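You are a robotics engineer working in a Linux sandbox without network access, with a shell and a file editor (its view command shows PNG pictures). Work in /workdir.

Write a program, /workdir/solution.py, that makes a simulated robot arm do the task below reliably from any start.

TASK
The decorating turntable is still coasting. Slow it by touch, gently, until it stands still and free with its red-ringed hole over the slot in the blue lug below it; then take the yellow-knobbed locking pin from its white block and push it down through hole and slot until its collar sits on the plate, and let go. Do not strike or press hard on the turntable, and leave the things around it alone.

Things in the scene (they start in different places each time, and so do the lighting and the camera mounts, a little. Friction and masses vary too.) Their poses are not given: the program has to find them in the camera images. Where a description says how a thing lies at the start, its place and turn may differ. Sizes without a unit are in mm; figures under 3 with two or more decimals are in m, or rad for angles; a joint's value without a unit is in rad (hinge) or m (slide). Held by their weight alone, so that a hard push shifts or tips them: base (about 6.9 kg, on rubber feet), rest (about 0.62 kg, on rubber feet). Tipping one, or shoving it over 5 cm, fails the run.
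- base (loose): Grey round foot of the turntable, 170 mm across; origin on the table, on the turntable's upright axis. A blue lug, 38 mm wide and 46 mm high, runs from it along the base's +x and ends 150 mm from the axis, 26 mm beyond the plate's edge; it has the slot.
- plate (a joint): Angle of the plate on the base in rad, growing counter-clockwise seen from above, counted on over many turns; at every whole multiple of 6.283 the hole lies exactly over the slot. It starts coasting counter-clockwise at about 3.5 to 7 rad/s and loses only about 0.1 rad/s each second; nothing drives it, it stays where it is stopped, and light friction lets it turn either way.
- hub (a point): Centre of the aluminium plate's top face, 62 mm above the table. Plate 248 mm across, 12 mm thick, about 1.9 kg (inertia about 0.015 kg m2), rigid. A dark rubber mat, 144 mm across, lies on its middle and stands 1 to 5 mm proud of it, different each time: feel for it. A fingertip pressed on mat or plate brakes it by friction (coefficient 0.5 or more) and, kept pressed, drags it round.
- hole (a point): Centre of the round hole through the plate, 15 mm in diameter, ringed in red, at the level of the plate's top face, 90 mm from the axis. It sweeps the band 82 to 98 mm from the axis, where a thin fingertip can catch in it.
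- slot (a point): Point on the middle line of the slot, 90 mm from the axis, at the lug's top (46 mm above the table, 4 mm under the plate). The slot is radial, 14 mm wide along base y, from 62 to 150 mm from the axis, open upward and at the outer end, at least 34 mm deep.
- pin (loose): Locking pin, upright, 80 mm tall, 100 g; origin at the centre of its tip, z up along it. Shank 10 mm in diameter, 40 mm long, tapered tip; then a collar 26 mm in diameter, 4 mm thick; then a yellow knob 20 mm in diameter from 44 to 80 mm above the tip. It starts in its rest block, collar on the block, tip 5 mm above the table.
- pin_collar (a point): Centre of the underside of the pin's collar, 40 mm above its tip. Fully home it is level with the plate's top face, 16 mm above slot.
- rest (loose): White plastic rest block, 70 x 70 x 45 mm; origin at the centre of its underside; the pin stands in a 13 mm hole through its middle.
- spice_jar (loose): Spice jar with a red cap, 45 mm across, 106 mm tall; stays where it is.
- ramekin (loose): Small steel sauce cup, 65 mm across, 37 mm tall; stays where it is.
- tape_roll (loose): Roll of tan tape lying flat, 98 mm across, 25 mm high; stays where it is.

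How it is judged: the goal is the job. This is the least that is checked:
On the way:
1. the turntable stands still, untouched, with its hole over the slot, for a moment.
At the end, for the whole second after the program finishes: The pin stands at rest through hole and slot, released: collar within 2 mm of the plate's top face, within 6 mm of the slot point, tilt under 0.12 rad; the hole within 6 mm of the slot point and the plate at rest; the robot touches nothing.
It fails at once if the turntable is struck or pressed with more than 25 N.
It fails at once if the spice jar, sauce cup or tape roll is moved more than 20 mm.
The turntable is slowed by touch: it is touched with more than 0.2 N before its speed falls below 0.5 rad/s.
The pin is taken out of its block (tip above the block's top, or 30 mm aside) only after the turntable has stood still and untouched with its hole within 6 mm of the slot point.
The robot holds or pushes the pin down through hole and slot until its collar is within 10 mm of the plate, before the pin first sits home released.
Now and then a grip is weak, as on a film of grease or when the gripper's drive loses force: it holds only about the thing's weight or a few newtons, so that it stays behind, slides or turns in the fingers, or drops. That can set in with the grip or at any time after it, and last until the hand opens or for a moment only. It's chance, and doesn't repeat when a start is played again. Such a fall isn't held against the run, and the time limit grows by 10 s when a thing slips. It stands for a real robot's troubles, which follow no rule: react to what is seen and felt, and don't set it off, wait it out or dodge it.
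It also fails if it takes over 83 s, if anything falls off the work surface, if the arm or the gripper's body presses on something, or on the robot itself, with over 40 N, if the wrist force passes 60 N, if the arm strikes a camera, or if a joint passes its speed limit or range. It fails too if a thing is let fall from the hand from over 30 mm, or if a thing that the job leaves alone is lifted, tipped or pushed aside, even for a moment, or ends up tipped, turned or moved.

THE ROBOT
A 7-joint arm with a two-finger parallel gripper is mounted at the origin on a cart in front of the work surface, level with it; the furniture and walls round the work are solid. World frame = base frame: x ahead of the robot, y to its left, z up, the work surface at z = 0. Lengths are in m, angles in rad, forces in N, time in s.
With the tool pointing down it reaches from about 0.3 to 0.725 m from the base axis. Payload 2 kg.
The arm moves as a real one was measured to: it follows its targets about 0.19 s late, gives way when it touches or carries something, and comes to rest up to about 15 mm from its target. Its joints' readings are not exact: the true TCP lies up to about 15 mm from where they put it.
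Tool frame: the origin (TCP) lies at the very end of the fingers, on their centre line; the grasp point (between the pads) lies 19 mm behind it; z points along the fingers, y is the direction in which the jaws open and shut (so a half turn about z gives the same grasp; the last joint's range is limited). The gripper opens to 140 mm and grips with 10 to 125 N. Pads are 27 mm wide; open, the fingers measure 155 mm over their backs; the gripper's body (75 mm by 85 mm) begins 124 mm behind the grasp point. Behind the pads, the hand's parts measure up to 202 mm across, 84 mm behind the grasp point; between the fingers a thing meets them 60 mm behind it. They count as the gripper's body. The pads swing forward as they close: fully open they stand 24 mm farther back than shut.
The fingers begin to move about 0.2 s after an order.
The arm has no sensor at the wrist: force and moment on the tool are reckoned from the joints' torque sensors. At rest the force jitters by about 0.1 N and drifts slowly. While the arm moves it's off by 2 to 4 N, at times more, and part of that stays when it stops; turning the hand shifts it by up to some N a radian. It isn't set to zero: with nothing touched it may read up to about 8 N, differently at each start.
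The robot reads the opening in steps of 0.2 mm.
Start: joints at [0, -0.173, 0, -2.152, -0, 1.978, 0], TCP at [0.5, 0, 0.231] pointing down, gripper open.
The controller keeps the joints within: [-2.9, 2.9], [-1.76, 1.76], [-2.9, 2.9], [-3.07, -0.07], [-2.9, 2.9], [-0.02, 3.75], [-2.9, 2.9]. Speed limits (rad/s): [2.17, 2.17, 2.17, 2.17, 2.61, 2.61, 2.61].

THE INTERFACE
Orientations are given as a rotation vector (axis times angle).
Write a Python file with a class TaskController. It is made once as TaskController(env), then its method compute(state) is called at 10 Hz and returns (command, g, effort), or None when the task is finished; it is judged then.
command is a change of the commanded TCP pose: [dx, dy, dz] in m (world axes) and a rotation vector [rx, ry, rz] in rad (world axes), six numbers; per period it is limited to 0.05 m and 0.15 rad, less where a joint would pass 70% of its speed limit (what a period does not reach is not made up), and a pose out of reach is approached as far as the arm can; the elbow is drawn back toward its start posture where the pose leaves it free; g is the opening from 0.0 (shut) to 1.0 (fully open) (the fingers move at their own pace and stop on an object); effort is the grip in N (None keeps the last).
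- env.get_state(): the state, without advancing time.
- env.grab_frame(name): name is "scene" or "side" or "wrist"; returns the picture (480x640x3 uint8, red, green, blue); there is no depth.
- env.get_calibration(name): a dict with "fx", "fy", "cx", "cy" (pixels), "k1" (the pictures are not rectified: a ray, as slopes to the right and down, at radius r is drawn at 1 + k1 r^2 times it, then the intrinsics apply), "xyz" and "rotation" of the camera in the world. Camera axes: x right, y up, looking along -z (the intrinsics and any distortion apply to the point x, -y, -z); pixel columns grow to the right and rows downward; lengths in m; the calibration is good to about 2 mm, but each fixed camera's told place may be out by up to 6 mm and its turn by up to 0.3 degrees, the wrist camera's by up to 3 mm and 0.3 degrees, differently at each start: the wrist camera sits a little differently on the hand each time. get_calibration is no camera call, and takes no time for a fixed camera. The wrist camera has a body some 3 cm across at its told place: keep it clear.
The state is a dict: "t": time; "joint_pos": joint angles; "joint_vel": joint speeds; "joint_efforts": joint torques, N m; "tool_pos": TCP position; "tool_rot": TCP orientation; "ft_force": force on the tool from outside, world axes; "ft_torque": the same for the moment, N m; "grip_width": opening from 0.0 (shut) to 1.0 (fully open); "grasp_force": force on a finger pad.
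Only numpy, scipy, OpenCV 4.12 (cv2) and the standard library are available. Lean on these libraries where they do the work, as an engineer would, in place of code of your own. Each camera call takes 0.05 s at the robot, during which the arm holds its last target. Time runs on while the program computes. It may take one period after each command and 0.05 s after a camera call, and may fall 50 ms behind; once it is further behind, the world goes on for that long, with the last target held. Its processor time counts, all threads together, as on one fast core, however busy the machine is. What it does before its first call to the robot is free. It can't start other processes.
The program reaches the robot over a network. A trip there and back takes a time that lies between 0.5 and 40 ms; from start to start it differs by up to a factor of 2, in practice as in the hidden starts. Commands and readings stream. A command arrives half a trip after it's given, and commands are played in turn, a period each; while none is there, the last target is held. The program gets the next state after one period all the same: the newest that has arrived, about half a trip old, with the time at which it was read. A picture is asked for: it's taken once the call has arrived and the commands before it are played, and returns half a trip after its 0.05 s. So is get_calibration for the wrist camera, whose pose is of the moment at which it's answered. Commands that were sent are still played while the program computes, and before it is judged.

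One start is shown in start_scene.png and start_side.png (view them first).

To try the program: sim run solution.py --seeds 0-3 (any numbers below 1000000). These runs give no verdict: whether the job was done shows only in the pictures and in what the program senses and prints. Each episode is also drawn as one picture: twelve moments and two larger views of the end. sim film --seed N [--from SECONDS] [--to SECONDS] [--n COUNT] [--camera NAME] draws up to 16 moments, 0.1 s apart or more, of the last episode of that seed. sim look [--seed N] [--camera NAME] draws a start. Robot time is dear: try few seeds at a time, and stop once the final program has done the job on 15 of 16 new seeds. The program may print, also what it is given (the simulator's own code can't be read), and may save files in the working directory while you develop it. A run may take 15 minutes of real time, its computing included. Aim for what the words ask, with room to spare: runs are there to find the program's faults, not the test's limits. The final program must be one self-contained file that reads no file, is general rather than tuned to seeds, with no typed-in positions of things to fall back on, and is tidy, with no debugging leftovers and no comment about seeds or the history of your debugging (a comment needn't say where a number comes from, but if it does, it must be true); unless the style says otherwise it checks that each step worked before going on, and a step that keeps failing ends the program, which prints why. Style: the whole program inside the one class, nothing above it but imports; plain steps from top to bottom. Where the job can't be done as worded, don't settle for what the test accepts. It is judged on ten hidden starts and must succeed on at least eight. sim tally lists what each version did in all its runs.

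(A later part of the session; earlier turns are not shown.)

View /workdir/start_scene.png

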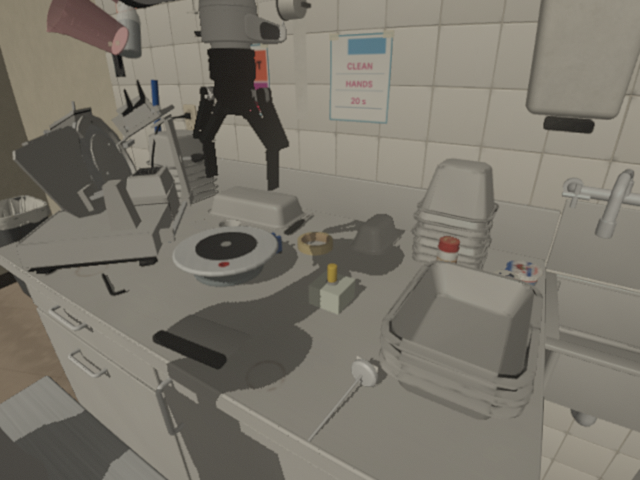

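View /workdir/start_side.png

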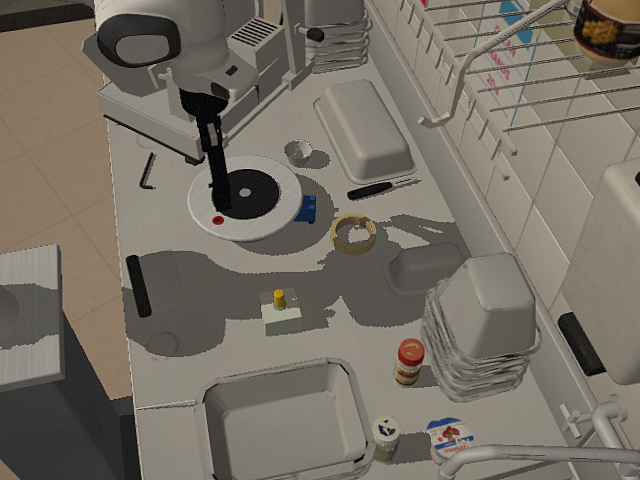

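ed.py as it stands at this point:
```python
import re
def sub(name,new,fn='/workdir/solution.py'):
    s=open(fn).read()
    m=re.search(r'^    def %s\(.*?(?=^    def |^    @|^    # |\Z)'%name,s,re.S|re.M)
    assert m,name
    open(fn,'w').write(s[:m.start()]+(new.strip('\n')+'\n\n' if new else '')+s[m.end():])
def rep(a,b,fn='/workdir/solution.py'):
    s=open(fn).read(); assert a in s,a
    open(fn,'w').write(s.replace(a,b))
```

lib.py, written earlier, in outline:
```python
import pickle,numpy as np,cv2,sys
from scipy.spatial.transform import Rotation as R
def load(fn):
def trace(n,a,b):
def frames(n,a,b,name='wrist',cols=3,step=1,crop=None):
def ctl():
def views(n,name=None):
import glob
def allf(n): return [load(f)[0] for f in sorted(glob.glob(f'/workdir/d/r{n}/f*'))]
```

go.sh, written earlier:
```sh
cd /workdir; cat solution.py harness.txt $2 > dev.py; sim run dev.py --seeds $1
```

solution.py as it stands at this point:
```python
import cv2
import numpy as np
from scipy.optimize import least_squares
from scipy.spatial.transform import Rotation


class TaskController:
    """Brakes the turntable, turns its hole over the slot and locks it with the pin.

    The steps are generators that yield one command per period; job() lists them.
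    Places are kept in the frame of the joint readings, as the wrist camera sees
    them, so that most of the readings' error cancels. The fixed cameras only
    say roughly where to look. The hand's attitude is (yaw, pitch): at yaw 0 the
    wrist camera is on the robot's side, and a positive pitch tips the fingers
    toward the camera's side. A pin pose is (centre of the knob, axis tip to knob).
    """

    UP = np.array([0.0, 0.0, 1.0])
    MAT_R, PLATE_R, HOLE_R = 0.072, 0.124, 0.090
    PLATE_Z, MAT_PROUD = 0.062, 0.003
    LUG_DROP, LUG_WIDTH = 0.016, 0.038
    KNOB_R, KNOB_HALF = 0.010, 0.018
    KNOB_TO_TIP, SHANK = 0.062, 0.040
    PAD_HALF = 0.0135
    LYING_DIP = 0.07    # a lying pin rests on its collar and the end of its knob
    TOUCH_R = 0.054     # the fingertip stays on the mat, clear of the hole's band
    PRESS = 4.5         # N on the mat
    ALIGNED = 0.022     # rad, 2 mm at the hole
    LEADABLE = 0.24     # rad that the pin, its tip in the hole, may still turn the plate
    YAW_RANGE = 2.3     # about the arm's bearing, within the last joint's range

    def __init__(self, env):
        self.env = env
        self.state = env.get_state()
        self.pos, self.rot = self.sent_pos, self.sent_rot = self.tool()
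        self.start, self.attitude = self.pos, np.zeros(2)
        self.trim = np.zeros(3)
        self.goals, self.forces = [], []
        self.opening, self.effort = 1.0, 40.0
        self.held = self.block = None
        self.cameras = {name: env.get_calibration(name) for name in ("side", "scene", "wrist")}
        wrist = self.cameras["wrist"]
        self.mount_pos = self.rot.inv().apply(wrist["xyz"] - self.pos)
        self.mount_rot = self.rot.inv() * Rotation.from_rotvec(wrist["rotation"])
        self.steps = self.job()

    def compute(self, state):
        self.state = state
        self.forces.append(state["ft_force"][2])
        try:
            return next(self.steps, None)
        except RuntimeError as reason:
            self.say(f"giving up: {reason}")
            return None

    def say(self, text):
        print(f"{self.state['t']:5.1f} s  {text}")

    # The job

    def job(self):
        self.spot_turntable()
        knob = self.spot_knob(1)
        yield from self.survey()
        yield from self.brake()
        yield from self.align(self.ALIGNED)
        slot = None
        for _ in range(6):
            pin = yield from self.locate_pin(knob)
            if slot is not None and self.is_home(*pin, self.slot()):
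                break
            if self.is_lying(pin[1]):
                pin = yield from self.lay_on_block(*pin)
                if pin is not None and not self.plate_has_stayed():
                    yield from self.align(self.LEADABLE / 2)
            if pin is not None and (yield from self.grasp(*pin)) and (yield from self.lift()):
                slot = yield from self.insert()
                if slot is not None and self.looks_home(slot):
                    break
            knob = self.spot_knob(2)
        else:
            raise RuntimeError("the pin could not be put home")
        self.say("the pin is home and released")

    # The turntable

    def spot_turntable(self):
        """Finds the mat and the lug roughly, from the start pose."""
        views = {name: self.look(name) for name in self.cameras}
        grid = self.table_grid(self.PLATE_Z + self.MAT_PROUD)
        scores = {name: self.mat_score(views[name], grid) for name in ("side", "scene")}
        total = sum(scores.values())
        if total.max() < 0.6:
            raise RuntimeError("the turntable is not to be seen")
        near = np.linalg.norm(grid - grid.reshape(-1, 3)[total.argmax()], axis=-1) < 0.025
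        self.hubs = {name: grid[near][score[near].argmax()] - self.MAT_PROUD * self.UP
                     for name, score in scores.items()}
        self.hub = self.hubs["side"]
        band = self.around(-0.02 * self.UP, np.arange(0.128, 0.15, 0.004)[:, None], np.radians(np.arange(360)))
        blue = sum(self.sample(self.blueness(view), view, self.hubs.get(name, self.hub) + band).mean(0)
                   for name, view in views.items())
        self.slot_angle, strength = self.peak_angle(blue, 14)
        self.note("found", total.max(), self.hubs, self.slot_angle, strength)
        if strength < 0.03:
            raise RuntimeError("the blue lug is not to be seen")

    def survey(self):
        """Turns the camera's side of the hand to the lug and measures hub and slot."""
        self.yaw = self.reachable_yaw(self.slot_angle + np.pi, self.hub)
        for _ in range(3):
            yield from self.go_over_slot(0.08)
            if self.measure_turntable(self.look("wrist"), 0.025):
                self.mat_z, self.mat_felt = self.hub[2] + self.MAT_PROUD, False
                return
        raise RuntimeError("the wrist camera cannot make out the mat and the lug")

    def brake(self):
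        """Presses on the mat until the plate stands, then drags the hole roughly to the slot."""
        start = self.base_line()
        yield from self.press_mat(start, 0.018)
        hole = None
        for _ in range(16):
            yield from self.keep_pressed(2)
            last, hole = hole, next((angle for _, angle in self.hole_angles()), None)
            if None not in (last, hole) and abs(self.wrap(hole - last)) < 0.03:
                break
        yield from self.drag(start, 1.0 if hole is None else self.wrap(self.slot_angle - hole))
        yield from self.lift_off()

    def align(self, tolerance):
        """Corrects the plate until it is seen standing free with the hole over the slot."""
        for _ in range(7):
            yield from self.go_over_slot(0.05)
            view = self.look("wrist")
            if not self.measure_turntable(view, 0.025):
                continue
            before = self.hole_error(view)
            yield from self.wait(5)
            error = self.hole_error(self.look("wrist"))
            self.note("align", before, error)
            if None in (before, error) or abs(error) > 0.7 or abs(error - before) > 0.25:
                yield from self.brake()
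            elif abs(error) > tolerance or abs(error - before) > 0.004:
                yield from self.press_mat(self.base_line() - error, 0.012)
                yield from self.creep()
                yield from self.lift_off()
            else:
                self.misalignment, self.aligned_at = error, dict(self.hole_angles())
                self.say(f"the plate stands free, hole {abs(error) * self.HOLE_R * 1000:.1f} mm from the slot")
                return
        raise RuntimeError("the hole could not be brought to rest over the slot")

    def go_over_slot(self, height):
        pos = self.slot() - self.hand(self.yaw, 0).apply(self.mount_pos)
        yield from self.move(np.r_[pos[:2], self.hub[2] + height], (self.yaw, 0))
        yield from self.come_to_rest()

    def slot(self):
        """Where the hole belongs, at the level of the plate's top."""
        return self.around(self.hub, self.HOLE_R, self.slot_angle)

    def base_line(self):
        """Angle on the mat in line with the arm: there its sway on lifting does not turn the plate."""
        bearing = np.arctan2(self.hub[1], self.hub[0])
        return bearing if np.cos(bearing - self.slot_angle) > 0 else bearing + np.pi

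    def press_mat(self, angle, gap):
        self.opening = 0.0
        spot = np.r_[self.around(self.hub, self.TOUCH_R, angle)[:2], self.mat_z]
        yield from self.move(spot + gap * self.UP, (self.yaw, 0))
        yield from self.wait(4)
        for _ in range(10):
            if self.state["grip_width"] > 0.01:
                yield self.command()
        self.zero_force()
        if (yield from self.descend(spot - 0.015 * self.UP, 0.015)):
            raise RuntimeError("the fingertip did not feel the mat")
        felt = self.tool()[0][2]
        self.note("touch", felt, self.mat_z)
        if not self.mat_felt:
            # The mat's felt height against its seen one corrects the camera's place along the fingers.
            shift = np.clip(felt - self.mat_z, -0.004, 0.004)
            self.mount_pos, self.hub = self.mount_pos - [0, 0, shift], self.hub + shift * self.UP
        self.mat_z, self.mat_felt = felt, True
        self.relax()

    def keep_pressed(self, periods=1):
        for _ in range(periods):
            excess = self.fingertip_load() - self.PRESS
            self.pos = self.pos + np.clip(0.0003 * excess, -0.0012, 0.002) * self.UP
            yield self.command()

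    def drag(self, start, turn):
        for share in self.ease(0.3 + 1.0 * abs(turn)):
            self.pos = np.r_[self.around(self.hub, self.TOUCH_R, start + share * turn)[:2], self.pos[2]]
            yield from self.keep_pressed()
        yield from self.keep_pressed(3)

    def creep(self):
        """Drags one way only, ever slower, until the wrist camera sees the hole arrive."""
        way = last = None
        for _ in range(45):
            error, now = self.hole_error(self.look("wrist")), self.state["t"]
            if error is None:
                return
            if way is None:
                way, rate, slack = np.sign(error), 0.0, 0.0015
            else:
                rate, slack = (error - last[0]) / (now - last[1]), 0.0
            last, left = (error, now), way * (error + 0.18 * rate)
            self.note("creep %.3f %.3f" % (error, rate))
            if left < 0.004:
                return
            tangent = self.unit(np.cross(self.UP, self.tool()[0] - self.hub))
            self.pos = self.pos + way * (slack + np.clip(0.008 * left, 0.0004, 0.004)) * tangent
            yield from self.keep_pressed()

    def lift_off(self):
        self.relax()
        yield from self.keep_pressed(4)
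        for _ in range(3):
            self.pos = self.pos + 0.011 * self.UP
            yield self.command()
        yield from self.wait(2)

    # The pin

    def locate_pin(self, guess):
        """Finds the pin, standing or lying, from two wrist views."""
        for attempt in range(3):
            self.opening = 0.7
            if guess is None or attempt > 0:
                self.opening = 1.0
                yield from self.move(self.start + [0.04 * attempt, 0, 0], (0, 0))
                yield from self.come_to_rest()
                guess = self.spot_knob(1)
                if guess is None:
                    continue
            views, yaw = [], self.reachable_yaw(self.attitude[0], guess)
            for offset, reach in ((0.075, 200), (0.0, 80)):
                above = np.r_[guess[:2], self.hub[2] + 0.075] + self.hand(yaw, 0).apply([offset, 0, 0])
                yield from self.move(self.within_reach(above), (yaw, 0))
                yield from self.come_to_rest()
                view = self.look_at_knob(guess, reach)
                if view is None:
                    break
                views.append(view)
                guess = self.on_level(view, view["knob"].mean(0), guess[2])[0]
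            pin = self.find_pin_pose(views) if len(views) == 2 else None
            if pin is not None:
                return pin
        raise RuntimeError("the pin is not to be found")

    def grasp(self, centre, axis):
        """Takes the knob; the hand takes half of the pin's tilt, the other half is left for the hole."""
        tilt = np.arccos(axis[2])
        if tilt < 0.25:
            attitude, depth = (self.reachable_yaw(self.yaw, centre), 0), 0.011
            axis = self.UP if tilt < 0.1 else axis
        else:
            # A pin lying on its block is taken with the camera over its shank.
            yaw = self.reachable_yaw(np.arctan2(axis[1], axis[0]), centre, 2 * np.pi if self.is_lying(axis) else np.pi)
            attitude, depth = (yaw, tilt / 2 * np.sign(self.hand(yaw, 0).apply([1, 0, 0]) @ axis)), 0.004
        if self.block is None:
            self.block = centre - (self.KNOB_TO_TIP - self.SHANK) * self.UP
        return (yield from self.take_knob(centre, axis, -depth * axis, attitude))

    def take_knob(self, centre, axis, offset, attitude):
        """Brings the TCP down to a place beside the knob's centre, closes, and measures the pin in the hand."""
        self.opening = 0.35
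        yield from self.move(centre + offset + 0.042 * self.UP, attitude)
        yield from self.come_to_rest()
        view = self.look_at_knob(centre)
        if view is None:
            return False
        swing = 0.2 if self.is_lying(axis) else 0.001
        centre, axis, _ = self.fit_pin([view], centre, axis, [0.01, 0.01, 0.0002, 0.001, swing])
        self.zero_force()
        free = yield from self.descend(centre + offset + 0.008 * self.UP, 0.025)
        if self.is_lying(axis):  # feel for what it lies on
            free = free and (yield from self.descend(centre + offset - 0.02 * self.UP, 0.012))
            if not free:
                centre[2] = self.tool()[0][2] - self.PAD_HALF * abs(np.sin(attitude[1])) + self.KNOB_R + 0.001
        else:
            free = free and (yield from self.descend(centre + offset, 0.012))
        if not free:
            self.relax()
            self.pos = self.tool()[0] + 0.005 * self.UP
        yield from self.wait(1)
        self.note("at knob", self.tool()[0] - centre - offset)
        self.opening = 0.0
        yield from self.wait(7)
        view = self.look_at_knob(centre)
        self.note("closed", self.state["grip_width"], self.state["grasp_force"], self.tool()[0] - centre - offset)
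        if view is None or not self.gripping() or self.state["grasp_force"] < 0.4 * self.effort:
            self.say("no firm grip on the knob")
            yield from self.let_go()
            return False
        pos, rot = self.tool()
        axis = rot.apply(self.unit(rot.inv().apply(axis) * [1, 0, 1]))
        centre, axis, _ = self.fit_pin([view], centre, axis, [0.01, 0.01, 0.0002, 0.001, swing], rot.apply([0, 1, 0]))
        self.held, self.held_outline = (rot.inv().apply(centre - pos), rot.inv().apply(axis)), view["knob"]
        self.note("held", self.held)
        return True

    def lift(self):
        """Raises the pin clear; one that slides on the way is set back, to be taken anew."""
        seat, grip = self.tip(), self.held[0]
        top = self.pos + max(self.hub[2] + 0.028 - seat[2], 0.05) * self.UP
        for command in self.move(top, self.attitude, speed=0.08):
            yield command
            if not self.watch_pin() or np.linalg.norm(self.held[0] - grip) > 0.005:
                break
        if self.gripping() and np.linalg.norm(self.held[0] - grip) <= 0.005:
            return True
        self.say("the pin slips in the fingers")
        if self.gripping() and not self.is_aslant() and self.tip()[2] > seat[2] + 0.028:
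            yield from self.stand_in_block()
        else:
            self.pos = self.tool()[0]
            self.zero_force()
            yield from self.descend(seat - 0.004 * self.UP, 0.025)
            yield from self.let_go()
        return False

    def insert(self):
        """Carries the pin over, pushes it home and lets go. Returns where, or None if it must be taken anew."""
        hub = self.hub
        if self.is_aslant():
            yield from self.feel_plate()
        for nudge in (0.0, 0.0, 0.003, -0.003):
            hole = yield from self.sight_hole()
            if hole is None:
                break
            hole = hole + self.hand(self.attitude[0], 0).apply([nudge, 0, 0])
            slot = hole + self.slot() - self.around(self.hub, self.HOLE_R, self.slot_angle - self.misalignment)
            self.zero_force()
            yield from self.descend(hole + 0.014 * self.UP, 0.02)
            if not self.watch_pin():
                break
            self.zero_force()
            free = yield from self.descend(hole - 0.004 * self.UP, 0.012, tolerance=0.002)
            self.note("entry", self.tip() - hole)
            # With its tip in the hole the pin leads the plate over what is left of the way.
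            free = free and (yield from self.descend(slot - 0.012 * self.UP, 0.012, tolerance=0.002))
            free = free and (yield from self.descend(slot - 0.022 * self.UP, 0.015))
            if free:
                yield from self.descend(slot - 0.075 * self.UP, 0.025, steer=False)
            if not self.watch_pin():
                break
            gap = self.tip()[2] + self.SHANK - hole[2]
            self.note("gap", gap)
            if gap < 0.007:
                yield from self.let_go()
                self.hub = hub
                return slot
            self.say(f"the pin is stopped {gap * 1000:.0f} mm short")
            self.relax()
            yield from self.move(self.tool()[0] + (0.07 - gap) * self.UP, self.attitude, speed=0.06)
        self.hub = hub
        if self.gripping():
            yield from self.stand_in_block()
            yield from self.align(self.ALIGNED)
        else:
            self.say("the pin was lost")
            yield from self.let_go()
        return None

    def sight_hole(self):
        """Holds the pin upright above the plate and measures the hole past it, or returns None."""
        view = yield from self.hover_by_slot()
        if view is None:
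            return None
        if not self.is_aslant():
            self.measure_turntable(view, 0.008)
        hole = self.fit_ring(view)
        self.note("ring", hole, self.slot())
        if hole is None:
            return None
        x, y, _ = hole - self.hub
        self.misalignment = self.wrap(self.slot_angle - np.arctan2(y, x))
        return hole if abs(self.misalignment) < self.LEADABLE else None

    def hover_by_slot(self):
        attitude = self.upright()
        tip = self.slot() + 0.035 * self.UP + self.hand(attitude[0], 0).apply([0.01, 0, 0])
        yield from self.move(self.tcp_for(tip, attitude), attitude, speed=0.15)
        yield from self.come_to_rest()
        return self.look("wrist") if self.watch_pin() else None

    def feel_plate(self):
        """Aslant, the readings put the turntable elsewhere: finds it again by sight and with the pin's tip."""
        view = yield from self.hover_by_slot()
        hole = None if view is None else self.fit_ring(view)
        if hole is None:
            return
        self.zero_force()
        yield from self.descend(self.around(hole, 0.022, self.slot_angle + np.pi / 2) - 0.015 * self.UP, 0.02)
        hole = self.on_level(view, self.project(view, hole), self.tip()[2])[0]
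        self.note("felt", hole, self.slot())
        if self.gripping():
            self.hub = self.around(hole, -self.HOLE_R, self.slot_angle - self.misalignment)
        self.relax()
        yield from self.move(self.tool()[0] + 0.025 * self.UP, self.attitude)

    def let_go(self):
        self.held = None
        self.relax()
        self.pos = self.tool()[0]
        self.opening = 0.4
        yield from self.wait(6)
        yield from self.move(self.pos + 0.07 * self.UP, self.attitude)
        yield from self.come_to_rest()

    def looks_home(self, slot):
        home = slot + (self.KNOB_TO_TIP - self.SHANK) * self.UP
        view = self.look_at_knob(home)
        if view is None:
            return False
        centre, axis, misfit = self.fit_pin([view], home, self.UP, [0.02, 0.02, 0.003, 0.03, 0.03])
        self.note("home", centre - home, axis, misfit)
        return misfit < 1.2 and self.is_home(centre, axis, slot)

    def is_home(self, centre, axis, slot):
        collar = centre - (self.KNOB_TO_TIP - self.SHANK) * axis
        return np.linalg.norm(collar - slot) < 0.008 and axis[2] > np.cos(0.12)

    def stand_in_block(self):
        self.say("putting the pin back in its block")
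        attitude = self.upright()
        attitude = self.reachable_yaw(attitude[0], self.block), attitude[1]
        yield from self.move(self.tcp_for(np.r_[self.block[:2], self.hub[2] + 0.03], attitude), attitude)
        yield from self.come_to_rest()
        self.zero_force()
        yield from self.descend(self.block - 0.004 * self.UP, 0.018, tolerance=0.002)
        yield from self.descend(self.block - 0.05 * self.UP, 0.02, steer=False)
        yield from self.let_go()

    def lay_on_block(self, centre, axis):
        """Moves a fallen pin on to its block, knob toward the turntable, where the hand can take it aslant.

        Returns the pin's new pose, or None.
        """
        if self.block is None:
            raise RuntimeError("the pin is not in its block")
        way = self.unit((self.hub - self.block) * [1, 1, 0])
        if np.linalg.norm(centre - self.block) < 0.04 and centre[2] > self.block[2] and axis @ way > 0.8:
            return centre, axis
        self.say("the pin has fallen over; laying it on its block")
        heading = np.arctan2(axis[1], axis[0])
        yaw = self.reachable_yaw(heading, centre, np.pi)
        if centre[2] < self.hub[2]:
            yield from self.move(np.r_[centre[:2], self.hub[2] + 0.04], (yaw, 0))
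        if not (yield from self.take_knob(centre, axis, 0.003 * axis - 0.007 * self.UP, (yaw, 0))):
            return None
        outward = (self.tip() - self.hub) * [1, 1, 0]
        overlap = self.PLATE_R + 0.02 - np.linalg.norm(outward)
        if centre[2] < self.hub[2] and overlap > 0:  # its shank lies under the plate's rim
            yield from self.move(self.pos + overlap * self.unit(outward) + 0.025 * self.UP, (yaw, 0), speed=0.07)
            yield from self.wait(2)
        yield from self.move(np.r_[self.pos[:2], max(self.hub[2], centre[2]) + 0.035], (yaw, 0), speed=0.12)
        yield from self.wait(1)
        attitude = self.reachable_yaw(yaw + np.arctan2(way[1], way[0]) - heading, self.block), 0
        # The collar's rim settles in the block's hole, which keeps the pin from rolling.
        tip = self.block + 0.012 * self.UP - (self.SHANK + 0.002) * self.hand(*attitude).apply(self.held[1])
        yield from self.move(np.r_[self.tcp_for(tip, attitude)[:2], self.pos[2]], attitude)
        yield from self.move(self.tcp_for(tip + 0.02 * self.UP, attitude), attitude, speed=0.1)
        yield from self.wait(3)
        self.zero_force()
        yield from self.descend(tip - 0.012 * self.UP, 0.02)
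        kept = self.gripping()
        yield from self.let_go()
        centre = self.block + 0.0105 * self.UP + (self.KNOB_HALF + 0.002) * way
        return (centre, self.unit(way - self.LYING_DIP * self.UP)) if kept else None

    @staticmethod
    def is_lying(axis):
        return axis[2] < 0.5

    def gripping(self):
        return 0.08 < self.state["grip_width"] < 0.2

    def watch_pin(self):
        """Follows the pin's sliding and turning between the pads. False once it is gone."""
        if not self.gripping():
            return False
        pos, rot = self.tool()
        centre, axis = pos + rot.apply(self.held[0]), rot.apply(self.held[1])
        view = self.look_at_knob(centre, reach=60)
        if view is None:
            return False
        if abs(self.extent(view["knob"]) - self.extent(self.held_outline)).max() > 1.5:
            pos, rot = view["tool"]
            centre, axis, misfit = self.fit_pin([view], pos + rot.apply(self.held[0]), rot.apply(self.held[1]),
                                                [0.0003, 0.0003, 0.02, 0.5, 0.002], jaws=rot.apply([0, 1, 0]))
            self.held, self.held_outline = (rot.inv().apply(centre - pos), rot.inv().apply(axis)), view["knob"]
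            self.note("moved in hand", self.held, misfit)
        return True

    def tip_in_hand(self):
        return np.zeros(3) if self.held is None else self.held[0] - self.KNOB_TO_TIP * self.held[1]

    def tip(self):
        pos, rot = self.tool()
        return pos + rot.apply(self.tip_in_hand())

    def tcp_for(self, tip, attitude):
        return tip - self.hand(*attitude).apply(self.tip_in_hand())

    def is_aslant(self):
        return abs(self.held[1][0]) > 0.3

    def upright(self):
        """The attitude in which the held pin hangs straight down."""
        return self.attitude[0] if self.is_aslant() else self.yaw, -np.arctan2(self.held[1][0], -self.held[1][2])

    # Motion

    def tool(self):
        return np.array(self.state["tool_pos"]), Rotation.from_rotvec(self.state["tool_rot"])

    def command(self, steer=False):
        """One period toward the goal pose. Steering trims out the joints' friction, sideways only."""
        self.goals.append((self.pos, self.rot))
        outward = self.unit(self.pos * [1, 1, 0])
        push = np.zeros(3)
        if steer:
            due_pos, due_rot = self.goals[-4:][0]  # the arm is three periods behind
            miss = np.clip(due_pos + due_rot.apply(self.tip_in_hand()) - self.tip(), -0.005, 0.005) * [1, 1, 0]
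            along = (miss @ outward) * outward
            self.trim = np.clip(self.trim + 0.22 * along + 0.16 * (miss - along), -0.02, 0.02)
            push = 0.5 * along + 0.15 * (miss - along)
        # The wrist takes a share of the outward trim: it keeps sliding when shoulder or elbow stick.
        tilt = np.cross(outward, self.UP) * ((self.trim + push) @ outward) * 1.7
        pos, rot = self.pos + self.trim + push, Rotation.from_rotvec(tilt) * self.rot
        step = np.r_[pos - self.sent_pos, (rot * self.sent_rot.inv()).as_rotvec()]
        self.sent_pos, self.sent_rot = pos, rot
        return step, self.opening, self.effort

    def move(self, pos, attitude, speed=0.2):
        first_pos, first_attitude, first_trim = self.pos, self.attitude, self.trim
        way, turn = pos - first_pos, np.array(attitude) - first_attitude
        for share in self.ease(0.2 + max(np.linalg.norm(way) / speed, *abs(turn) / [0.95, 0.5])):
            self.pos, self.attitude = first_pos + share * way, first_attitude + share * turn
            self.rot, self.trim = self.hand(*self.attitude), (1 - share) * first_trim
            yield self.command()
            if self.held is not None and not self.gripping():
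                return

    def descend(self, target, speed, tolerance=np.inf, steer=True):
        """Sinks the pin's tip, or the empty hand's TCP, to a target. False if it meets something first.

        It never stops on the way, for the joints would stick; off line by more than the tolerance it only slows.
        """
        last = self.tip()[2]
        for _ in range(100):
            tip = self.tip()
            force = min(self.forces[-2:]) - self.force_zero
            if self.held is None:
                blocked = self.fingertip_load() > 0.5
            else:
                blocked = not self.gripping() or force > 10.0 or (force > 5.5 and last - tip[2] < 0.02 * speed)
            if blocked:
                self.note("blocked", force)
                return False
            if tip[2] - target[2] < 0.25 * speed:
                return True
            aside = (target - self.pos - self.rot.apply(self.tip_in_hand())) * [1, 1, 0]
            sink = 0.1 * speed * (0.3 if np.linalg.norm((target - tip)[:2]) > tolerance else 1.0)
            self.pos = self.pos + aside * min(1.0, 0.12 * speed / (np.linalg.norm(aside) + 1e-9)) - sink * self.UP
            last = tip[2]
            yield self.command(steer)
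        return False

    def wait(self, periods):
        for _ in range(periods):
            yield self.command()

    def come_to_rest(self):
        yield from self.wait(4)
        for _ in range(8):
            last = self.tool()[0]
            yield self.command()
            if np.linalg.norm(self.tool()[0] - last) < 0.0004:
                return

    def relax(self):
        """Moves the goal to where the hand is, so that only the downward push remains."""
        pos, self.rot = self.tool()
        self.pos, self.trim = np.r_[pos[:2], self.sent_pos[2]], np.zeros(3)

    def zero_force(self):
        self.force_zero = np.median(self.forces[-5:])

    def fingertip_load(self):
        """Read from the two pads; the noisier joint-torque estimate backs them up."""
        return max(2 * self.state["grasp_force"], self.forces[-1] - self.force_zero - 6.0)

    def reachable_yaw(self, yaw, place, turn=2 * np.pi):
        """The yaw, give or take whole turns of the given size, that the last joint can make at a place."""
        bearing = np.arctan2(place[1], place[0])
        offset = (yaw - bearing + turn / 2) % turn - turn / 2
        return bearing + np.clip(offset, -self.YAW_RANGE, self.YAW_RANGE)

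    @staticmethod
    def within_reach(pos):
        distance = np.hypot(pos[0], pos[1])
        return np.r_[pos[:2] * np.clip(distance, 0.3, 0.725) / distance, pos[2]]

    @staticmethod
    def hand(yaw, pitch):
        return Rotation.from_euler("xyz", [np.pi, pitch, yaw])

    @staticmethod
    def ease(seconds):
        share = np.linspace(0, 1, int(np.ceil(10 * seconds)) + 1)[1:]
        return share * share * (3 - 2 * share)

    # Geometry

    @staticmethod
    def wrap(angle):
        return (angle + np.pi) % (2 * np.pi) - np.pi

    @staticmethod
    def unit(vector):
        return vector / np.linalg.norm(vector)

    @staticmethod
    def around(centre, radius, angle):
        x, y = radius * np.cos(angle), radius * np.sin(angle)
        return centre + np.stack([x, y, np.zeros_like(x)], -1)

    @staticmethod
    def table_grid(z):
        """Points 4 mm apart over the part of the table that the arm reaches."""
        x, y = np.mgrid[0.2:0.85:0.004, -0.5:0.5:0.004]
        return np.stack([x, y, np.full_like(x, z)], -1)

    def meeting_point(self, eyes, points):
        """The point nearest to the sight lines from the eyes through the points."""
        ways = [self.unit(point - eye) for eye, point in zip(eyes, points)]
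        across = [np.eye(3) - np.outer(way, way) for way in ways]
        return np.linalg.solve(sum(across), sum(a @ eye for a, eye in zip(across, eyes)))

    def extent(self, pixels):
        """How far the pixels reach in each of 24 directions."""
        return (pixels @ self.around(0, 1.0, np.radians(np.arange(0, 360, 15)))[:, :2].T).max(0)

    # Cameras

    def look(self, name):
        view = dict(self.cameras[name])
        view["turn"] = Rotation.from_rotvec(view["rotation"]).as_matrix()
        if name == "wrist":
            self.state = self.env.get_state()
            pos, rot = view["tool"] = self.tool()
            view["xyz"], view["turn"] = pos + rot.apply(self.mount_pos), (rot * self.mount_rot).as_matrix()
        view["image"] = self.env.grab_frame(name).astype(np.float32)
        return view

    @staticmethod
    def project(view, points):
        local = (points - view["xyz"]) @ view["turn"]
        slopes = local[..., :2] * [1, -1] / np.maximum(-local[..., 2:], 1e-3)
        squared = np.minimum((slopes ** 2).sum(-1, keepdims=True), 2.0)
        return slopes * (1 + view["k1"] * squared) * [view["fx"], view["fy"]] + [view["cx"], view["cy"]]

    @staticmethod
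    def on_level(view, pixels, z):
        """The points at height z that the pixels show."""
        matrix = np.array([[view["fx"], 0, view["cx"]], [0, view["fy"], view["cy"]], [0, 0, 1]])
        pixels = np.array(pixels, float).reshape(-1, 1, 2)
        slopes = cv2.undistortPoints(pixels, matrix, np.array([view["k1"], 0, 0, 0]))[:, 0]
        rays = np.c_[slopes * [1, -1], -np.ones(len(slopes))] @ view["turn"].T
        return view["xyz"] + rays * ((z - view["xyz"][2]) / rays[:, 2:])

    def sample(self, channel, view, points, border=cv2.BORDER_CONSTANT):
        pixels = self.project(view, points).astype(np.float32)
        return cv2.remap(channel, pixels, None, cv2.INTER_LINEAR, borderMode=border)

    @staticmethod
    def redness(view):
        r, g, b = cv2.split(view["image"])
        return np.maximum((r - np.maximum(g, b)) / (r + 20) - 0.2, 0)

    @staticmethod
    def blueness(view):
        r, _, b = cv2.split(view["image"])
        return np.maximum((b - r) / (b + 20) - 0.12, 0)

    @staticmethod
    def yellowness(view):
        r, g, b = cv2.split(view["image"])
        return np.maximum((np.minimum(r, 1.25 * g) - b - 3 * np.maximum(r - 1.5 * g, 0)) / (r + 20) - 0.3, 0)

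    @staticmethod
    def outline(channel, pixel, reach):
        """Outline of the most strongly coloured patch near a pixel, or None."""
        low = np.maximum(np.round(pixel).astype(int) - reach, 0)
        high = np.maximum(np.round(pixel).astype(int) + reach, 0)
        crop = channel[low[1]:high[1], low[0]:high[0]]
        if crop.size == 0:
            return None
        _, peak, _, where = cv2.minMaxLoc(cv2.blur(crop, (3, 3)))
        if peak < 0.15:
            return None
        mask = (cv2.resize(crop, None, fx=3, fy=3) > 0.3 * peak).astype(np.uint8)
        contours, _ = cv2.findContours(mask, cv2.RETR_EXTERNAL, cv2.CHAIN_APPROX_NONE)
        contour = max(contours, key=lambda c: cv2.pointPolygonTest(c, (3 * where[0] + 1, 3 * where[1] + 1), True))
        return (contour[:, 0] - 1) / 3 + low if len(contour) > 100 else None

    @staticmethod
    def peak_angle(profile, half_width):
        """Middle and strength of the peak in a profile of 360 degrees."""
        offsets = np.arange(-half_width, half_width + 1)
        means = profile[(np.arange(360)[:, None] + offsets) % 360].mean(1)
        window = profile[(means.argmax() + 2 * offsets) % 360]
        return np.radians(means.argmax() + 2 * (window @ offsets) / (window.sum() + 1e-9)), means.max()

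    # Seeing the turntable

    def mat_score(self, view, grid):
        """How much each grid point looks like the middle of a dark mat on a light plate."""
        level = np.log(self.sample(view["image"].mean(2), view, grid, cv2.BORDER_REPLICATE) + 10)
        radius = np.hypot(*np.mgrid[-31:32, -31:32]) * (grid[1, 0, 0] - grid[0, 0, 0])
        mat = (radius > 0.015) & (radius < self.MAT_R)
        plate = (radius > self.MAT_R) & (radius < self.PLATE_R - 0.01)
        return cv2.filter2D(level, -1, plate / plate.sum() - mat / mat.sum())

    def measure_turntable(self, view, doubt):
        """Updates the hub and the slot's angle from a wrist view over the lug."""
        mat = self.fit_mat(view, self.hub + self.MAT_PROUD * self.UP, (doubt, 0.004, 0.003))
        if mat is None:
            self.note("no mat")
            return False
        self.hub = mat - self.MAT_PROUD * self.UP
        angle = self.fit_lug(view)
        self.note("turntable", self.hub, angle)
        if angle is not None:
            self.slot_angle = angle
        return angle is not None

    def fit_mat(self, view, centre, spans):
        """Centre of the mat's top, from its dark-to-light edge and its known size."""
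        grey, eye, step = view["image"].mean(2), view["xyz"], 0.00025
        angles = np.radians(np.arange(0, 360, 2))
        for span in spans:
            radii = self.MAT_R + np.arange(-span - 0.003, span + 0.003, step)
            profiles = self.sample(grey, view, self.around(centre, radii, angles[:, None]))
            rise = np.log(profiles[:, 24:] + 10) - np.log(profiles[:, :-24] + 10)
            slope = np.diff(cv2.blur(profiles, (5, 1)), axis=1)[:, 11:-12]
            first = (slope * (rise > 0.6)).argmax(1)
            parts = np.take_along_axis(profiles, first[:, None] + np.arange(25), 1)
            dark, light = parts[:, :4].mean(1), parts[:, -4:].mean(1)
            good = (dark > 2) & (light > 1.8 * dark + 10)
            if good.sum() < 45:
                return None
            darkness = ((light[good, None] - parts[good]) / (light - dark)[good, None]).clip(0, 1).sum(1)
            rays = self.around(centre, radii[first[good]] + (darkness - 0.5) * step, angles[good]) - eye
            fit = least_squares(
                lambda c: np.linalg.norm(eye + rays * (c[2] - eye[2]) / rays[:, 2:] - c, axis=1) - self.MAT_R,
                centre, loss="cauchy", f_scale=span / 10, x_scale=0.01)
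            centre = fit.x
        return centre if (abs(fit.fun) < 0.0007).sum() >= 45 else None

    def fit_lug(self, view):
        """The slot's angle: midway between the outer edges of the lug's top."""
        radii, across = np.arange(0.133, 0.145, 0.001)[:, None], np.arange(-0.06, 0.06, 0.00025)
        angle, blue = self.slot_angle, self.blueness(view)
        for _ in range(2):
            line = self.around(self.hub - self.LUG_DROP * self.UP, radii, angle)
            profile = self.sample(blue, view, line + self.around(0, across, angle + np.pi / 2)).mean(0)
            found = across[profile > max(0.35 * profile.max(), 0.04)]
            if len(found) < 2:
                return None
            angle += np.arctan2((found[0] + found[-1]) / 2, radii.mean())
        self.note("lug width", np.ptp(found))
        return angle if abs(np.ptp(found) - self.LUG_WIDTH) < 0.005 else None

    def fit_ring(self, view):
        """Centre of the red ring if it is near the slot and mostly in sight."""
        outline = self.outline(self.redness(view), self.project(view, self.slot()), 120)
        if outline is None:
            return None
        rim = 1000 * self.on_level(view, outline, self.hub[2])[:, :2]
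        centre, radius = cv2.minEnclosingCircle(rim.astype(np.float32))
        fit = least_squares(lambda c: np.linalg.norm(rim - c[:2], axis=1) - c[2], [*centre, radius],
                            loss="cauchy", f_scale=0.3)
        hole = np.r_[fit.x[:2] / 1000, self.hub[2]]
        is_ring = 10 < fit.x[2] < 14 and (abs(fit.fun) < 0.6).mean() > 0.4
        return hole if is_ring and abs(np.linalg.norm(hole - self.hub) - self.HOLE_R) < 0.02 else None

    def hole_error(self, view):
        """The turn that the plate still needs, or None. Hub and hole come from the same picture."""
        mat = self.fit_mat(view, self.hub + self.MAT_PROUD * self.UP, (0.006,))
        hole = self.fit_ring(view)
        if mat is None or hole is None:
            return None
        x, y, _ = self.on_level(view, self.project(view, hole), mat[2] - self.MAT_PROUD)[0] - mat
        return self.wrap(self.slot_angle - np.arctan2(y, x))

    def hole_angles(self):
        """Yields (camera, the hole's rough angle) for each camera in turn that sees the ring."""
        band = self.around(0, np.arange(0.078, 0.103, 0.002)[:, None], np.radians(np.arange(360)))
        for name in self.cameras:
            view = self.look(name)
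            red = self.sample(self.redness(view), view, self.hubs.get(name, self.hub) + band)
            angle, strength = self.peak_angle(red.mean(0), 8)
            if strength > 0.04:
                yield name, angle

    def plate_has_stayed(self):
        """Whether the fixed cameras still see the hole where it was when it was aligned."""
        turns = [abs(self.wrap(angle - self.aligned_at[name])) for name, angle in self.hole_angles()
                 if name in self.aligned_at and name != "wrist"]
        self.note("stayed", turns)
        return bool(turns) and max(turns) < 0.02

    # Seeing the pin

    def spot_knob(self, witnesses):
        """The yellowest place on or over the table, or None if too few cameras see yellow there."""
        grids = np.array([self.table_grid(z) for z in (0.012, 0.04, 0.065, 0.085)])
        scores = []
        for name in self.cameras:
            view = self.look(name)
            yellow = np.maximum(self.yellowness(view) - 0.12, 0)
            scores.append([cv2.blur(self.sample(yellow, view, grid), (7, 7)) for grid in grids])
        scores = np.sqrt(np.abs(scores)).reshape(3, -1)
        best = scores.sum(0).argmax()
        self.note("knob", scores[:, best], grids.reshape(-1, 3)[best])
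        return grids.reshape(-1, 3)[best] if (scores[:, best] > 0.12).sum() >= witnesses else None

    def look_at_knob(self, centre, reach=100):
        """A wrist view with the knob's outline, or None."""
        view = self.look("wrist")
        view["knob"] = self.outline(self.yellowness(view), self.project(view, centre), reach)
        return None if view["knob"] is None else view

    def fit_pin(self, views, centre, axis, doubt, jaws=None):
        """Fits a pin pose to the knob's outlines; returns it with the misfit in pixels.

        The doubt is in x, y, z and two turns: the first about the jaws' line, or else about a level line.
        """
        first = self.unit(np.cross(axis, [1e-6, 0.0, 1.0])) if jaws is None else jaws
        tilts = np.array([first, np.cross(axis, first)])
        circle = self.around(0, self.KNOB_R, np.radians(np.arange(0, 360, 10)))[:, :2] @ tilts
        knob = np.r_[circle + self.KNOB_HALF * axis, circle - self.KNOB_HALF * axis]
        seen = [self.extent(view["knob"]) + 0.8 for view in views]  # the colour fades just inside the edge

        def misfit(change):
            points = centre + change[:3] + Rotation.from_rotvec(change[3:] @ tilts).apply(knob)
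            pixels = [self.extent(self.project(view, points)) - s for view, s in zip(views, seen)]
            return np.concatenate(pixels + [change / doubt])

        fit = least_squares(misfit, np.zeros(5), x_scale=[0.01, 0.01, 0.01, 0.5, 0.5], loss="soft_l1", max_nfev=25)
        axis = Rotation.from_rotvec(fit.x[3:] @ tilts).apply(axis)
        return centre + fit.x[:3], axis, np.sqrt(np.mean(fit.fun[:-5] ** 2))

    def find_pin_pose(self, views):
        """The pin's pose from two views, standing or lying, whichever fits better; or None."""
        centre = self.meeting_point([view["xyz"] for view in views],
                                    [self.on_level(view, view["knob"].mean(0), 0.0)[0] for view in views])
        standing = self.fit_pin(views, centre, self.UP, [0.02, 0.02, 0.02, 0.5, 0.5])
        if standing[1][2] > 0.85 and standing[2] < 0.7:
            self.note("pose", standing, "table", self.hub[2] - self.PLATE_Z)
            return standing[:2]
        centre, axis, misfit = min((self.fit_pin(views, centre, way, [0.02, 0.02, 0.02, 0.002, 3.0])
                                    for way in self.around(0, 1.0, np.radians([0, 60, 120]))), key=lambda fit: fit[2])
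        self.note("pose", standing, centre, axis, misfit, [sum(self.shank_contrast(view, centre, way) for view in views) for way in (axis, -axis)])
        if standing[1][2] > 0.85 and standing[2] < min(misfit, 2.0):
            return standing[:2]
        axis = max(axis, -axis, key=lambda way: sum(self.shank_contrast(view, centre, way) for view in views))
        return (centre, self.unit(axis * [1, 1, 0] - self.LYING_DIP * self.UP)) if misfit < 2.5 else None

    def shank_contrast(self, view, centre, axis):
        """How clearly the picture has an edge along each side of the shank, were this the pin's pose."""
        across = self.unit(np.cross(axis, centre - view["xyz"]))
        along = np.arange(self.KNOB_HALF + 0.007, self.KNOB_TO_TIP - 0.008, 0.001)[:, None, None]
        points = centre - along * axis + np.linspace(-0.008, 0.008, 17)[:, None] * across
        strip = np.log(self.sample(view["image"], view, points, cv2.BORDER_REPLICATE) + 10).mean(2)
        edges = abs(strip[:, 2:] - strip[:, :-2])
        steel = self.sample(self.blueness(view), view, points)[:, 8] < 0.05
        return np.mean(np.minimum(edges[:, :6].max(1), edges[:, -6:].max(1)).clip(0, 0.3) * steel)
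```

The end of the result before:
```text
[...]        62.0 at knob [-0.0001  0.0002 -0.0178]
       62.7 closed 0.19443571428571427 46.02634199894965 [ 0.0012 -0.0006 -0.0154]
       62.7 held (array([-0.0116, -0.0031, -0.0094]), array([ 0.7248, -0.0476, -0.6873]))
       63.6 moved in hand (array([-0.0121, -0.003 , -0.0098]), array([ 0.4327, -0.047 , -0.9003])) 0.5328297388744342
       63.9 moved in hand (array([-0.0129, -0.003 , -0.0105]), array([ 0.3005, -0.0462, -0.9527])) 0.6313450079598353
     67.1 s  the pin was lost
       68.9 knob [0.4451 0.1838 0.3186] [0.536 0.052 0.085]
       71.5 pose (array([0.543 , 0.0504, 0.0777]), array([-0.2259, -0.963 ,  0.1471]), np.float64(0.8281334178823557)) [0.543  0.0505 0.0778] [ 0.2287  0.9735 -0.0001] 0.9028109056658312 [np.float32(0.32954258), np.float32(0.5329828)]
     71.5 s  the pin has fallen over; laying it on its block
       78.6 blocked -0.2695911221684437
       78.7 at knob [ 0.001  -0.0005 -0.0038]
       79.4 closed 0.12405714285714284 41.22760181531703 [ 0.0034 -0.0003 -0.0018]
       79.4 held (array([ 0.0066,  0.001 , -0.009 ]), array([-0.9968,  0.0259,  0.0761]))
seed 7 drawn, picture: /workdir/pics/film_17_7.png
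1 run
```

```bash
cd /workdir; python3 - <<'E'
from ed import *
sub('hover_by_slot','');sub('feel_plate','')
sub('sight_hole','''
    def sight_hole(self, first):
        """Holds the pin upright above the plate and measures the hole past it once it stands; or None."""
        attitude = self.upright()
        tip = self.slot() + 0.035 * self.UP + self.hand(attitude[0], 0).apply([0.01, 0, 0])
        yield from self.move(self.tcp_for(tip, attitude), attitude, speed=0.15)
        yield from self.come_to_rest()
        if not self.watch_pin():
            return None
        if not self.is_aslant():
            self.measure_turntable(self.look("wrist"), 0.008)
        elif first:
            self.measure_aslant(self.look("wrist"))
        hole = self.fit_ring(self.look("wrist"))
        for _ in range(12):
            yield from self.wait(2)
            last, hole = hole, self.fit_ring(self.look("wrist"))
            if hole is None or (last is not None and np.linalg.norm(hole - last) < 0.0005):
                break
        self.note("ring", hole, self.slot())
        if hole is None:
            return None
        x, y, _ = hole - self.hub
        self.misalignment = self.wrap(self.slot_angle - np.arctan2(y, x))
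        return hole if abs(self.misalignment) < self.LEADABLE else None
''')
rep('''        if self.is_aslant():
            yield from self.feel_plate()
        for nudge in (0.0, 0.0, 0.003, -0.003):
            hole = yield from self.sight_hole()
''','''        for attempt, nudge in enumerate((0.0, -0.003, 0.003, 0.0)):
            hole = yield from self.sight_hole(attempt == 0)
''')
rep('''            hole = hole + self.hand(self.attitude[0], 0).apply([nudge, 0, 0])
''','''            if self.is_aslant() or attempt > 0:  # depth is what the camera judges worst
                hole = hole + self.hand(self.attitude[0], 0).apply([nudge if self.is_aslant() else nudge / 2, 0, 0])
''')
rep('''            if self.is_aslant() or attempt > 0:  # depth is what the camera judges worst
                hole = hole + self.hand(self.attitude[0], 0).apply([nudge if self.is_aslant() else nudge / 2, 0, 0])
''','''            # Retries search along the camera's line of sight, where it judges worst.
            hole = hole + self.hand(self.attitude[0], 0).apply([nudge * (1.0 if self.is_aslant() else 0.4), 0, 0])
''')
rep('''    def fit_mat(self''','''    def measure_aslant(self, view):
        """Updates the hub from a slanting view; the plate's level is where the ring's known place is seen."""
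        mat = self.fit_mat(view, self.hub + self.MAT_PROUD * self.UP, (0.025, 0.008, 0.004, 0.003))
        if mat is None:
            return
        self.hub = mat - self.MAT_PROUD * self.UP
        ring = self.fit_ring(view)
        if ring is not None:
            hole = self.around(self.hub, self.HOLE_R, self.slot_angle - self.misalignment)
            ray = ring - view["xyz"]
            self.note("aslant", self.hub, ring - hole)
            self.hub[2] += np.clip(ray[2] * ((hole - ring) @ ray) / (ray[:2] @ ray[:2]), -0.002, 0.002)

    def fit_mat(self''')
rep('''            fit = least_squares(
                lambda c: np.linalg.norm(eye + rays * (c[2] - eye[2]) / rays[:, 2:] - c, axis=1) - self.MAT_R,
                centre, loss="cauchy", f_scale=span / 10, x_scale=0.01)
''','''            # Where the mat's side faces the camera, the edge seen is the foot of that side.
            drop = self.MAT_PROUD * ((rays * self.around(0, 1.0, angles[good])).sum(1, keepdims=True) < 0)

            def misfit(c):
                return np.hypot(*(eye + rays * (c[2] - drop - eye[2]) / rays[:, 2:] - c)[:, :2].T) - self.MAT_R

            fit = least_squares(misfit, centre, loss="cauchy", f_scale=span / 10, x_scale=0.01)
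''')
rep("LEADABLE = 0.24","LEADABLE = 0.40")
rep("self.LEADABLE / 2","self.LEADABLE / 4")
rep('''            sink = 0.1 * speed * (0.3 if np.linalg.norm((target - tip)[:2]) > tolerance else 1.0)
''','''            off_line = np.linalg.norm((target - tip)[:2])
            sink = 0.1 * speed * (min(0.3, tolerance / off_line) if off_line > tolerance else 1.0)
''')
rep("0.08 < self.state[\"grip_width\"] < 0.2","0.08 < self.state[\"grip_width\"] < 0.17")
rep("        self.opening = 0.35\n        yield from self.move(centre + offset + 0.042 * self.UP, attitude)","        self.opening = 0.35\n        yield from self.move(centre + offset + (0.03 if self.is_lying(axis) else 0.042) * self.UP, attitude)")
rep('''            free = free and (yield from self.descend(centre + offset - 0.02 * self.UP, 0.012))
            if not free:
''','''            free = free and (yield from self.descend(centre + offset - 0.014 * self.UP, 0.012))
            if free:
                self.pos = self.pos + 0.016 * self.UP
            else:
''')
rep('''        yaw = self.reachable_yaw(heading, centre, np.pi)
''','''        toward = np.arctan2(way[1], way[0])
        options = [(self.reachable_yaw(heading + flip, centre), self.reachable_yaw(toward + flip, self.block))
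                   for flip in (0, np.pi)]
        yaw, last_yaw = min((pair for pair in options if abs(np.sin(pair[0] - heading)) < 0.01),
                            key=lambda pair: abs(np.diff([self.attitude[0], *pair, options[0][1]])).sum())
''')
rep('''        attitude = self.reachable_yaw(yaw + np.arctan2(way[1], way[0]) - heading, self.block), 0
        # The collar's rim settles in the block's hole, which keeps the pin from rolling.
        tip = self.block + 0.012 * self.UP - (self.SHANK + 0.002) * self.hand(*attitude).apply(self.held[1])
''','''        attitude, centre = (last_yaw, 0), self.block + 0.0115 * self.UP + 0.008 * way
        tip = centre - self.KNOB_TO_TIP * self.hand(*attitude).apply(self.held[1])
''')
rep('''        centre = self.block + 0.0105 * self.UP + (self.KNOB_HALF + 0.002) * way
''','')
rep("max(turns) < 0.02","min(turns) < 0.02")
E
python3 - <<'E'
from lib import *
c=ctl(); c.note=print; np.set_printoptions(precision=4)
for n,ts,m in ((2983,(63.5,64.5),-.014),):
    V=views(n,'wrist')
    for v in V:
      if 62<v['state']['t']<71:
        c.hub=np.array([0.5119,0.0944,0.0629]); c.slot_angle=v['slot_angle']; c.misalignment=m; print(v['state']['t']); c.measure_aslant(v); print(c.hub)
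E
sed -i 's/def hover_by_slot(self)/def sight_hole(self, first)/; s/Rec.hover_by_slot(self)/Rec.sight_hole(self, first)/' inj.txt
(cat inj.txt; echo DROP=7) > i.txt; bash go.sh 6 i.txt;(cat inj.txt; echo DROP=20) > i.txt; bash go.sh 7 i.txt
```

```text
64.8167
aslant [0.4982 0.1007 0.0514] [0.0057 0.0001 0.    ]
[0.4982 0.1007 0.0508]
64.8667
aslant [0.4969 0.1027 0.0499] [ 0.0068 -0.0005  0.    ]
[0.4969 0.1027 0.0486]
69.3167
aslant [0.4981 0.1014 0.0513] [0.016  0.0144 0.    ]
[0.4981 0.1014 0.0533]
69.3667
aslant [0.4977 0.102  0.0509] [0.0165 0.0145 0.    ]
[0.4977 0.102  0.0529]
70.6167
aslant [0.4945 0.1067 0.0485] [0.0212 0.0169 0.    ]
[0.4945 0.1067 0.0505]
seed 6: stopped at 93.01 s: out of time (93.01 s)
  peaks (forces smoothed over 0.04 s; joint_speed as a share of its limit): {'wrist_N': 9.47, 'joint_speed': 0.45}
  printed:
    /workdir/d/r2983
       0.1 found 2.702732 {'side': array([0.516, 0.104, 0.062]), 'scene': array([0.512, 0.108, 0.062])} 5.4689698894406815 0.65697825
       0.3 knob [0.4264 0.1676 0.1477] [ 0.556 -0.144  0.085]
       3.5 turntable [0.5122 0.0935 0.0623] 5.5706132627763285
       6.2 blocked 0.2710624156573438
       6.2 touch 0.0659384743860126 0.06530470737245951
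       10.0 turntable [0.5117 0.0948 0.0634] 5.571515788136776
       10.5 align 0.04788906945243809 0.04774155457933915
       12.7 blocked 0.9281670353981635
       12.7 touch 0.06577950198419046 0.0659384743860126
       16.3 turntable [0.5117 0.0947 0.0634] 5.572418314967536
       16.9 align 0.0005584058875207631 0.0006202442969609478
     17.0 s  the plate stands free, hole 0.1 mm from the slot
       20.1 pose (array([ 0.5543, -0.1477,  0.0703]), array([0.0301, 0.0005, 0.9995]), np.float64(0.44055165019188514)) table 0.001362792647079572
       23.4 at knob [0.0001 0.0003 0.0009]
       24.1 closed 0.12644285714285713 40.38053160533309 [ 0.0007  0.0005 -0.0003]
       24.1 held (array([ 0.0009, -0.0008, -0.0113]), array([-0.0026, -0.    , -1.    ]))
       25.2 moved in hand (array([ 0.0009, -0.0008, -0.009 ]), array([-0.0576,  0.    , -0.9983])) 0.5464348658926355
    INJECTED DROP 26.7417
     27.8 s  the pin was lost
       29.6 knob [0.4239 0.2313 0.2145] [ 0.612 -0.028  0.012]
       32.2 pose (array([ 0.6074, -0.0474,  0.0181]), array([-0.2034, -0.784 ,  0.5864]), np.float64(0.9584527341258653)) [ 0.6071 -0.0475  0.0139] [ 0.28  0.96 -0.  ] 1.1124791158345206 [np.float32(0.5190747), np.float32(0.123691946)]
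     32.2 s  the pin has fallen over; laying it on its block
       37.1 blocked -0.27325738906534447
       37.2 at knob [ 0.0005  0.0004 -0.0038]
       38.0 closed 0.1228642857142857 40.87008157745004 [ 0.0029  0.0016 -0.0017]
       38.0 held (array([-0.0031, -0.0006, -0.0088]), array([0.9968, 0.045 , 0.0659]))
       42.3 blocked 5.708538413247062
       44.1 stayed [np.float64(0.0005841997824802547)]
       48.8 blocked 0.42443393917238037
       48.9 at knob [-0.0001 -0.0003 -0.0013]
       49.6 closed 0.12167142857142857 40.79662640579045 [ 0.0009 -0.0016  0.0007]
       49.6 held (array([ 0.0044, -0.0009, -0.0032]), array([ 0.7262,  0.0042, -0.6874]))
       55.8 aslant [0.4986 0.0997 0.0523] [0.0052 0.0006 0.    ]
       56.1 ring [0.5719 0.0418 0.0521] [0.5668 0.041  0.0521]
       59.6 entry [ 0.0012 -0.0011 -0.002 ]
       62.4 blocked 5.942687096300385
       62.4 gap 0.008236605593093693
     62.4 s  the pin is stopped 8 mm short
       65.3 ring [0.5738 0.0446 0.0521] [0.5668 0.041  0.0521]
       68.7 entry [ 0.0005  0.0004 -0.0011]
       72.1 blocked 5.97891867142309
       72.1 gap 0.008165914280949545
     72.1 s  the pin is stopped 8 mm short
       75.0 ring [0.5729 0.0434 0.0521] [0.5668 0.041  0.0521]
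       78.2 blocked 5.635375843864912
       78.2 entry [0.0002 0.0006 0.0079]
       78.2 gap 0.04793322052343767
     78.2 s  the pin is stopped 48 mm short
       80.1 ring [0.5739 0.0447 0.0521] [0.5668 0.041  0.0521]
       83.4 blocked 5.606970384908688
       83.4 entry [0.0002 0.0007 0.0075]
       83.4 gap 0.04749289237823236
     83.4 s  the pin is stopped 47 mm short
     84.4 s  putting the pin back in its block
       90.9 blocked 5.846403008567231
seed 6 drawn, picture: /workdir/pics/film_18_6.png
1 run
seed 7: stopped at 83.00 s: out of time (83.0 s)
  peaks (forces smoothed over 0.04 s; joint_speed as a share of its limit): {'wrist_N': 7.82, 'joint_speed': 0.63}
  printed:
    /workdir/d/r2501
       0.1 found 2.7166805 {'side': array([ 0.528, -0.02 ,  0.062]), 'scene': array([ 0.524, -0.024,  0.062])} 4.703719311515443 0.39182216
       0.3 knob [0.3724 0.1379 0.3144] [0.556 0.22  0.085]
       2.7 turntable [ 0.5362 -0.0321  0.063 ] 4.736198860302944
       5.3 blocked 2.485640058205541
       5.3 touch 0.06783933607539087 0.06599335984800395
       11.3 turntable [ 0.5358 -0.0307  0.0651] 4.738003912494151
       11.9 align -0.12772155644568883 -0.12754423483900368
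       14.0 blocked -1.394509147084637
       14.0 touch 0.06779068260339752 0.06783933607539087
       19.0 turntable [ 0.5358 -0.0309  0.0649] 4.738003912494151
       19.6 align -0.014465136152274738 -0.014454138020241203
     19.8 s  the plate stands free, hole 1.3 mm from the slot
       23.6 pose (array([0.5689, 0.2345, 0.0702]), array([-0.0124,  0.0001,  0.9999]), np.float64(0.4032413972678319)) table 0.0029237843211729203
       26.9 at knob [-0.      0.      0.0013]
       27.6 closed 0.12644285714285713 40.621306048706174 [ 0.      0.0001 -0.    ]
       27.6 held (array([ 0.0012,  0.0007, -0.011 ]), array([-0.0148,  0.    , -0.9999]))
    INJECTED DROP 31.5667
     32.6 s  the pin was lost
       34.4 knob [0.4387 0.2596 0.2739] [ 0.592 -0.224  0.012]
       37.5 pose (array([ 0.5939, -0.236 ,  0.0201]), array([ 0.224 , -0.7744,  0.5917]), np.float64(1.1053641960526828)) [ 0.5943 -0.2363  0.0148] [-0.3286  0.9445  0.    ] 1.3528394403387187 [np.float32(0.5960393), np.float32(0.02676643)]
     37.5 s  the pin has fallen over; laying it on its block
       41.9 blocked -1.0072222860903437
       42.0 at knob [ 0.      0.     -0.0038]
       42.7 closed 0.1228642857142857 41.15287910273764 [ 0.0009  0.0007 -0.0003]
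       42.7 held (array([ 0.0001,  0.0009, -0.0074]), array([0.9973, 0.0041, 0.0733]))
       50.5 blocked 5.696958087658466
       52.3 stayed [np.float64(0.002716074468749774), np.float64(0.00034792238137537623)]
       57.5 blocked -0.5435302628996439
       57.6 at knob [-0.0001  0.0002 -0.0014]
       58.3 closed 0.12047857142857142 40.55869577487499 [0.0007 0.0008 0.0005]
       58.3 held (array([0.001 , 0.0009, 0.0002]), array([ 0.7279, -0.0132, -0.6855]))
       63.8 aslant [ 0.54   -0.0356  0.068 ] [-0.0005 -0.0016  0.    ]
       64.1 ring [ 0.5433 -0.1256  0.0695] [ 0.5423 -0.1256  0.0695]
       67.4 entry [ 0.0007 -0.0006 -0.0019]
       70.2 blocked 6.375117134532963
       70.2 gap 0.0009670223082082485
       72.0 home [-0.0038 -0.007  -0.004 ] [-0.0154  0.0209  0.9997] 0.3177788656213026
       72.1 knob [0.4085 0.1739 0.3155] [ 0.536 -0.116  0.085]
       75.9 pose (array([ 0.533 , -0.1291,  0.0874]), array([-0.0054,  0.0431,  0.9991]), np.float64(0.44531662463388294)) table 0.0029237843211729203
       82.5 at knob [0.0001 0.0005 0.001 ]
seed 7 drawn, picture: /workdir/pics/film_19_7.png
1 run
```

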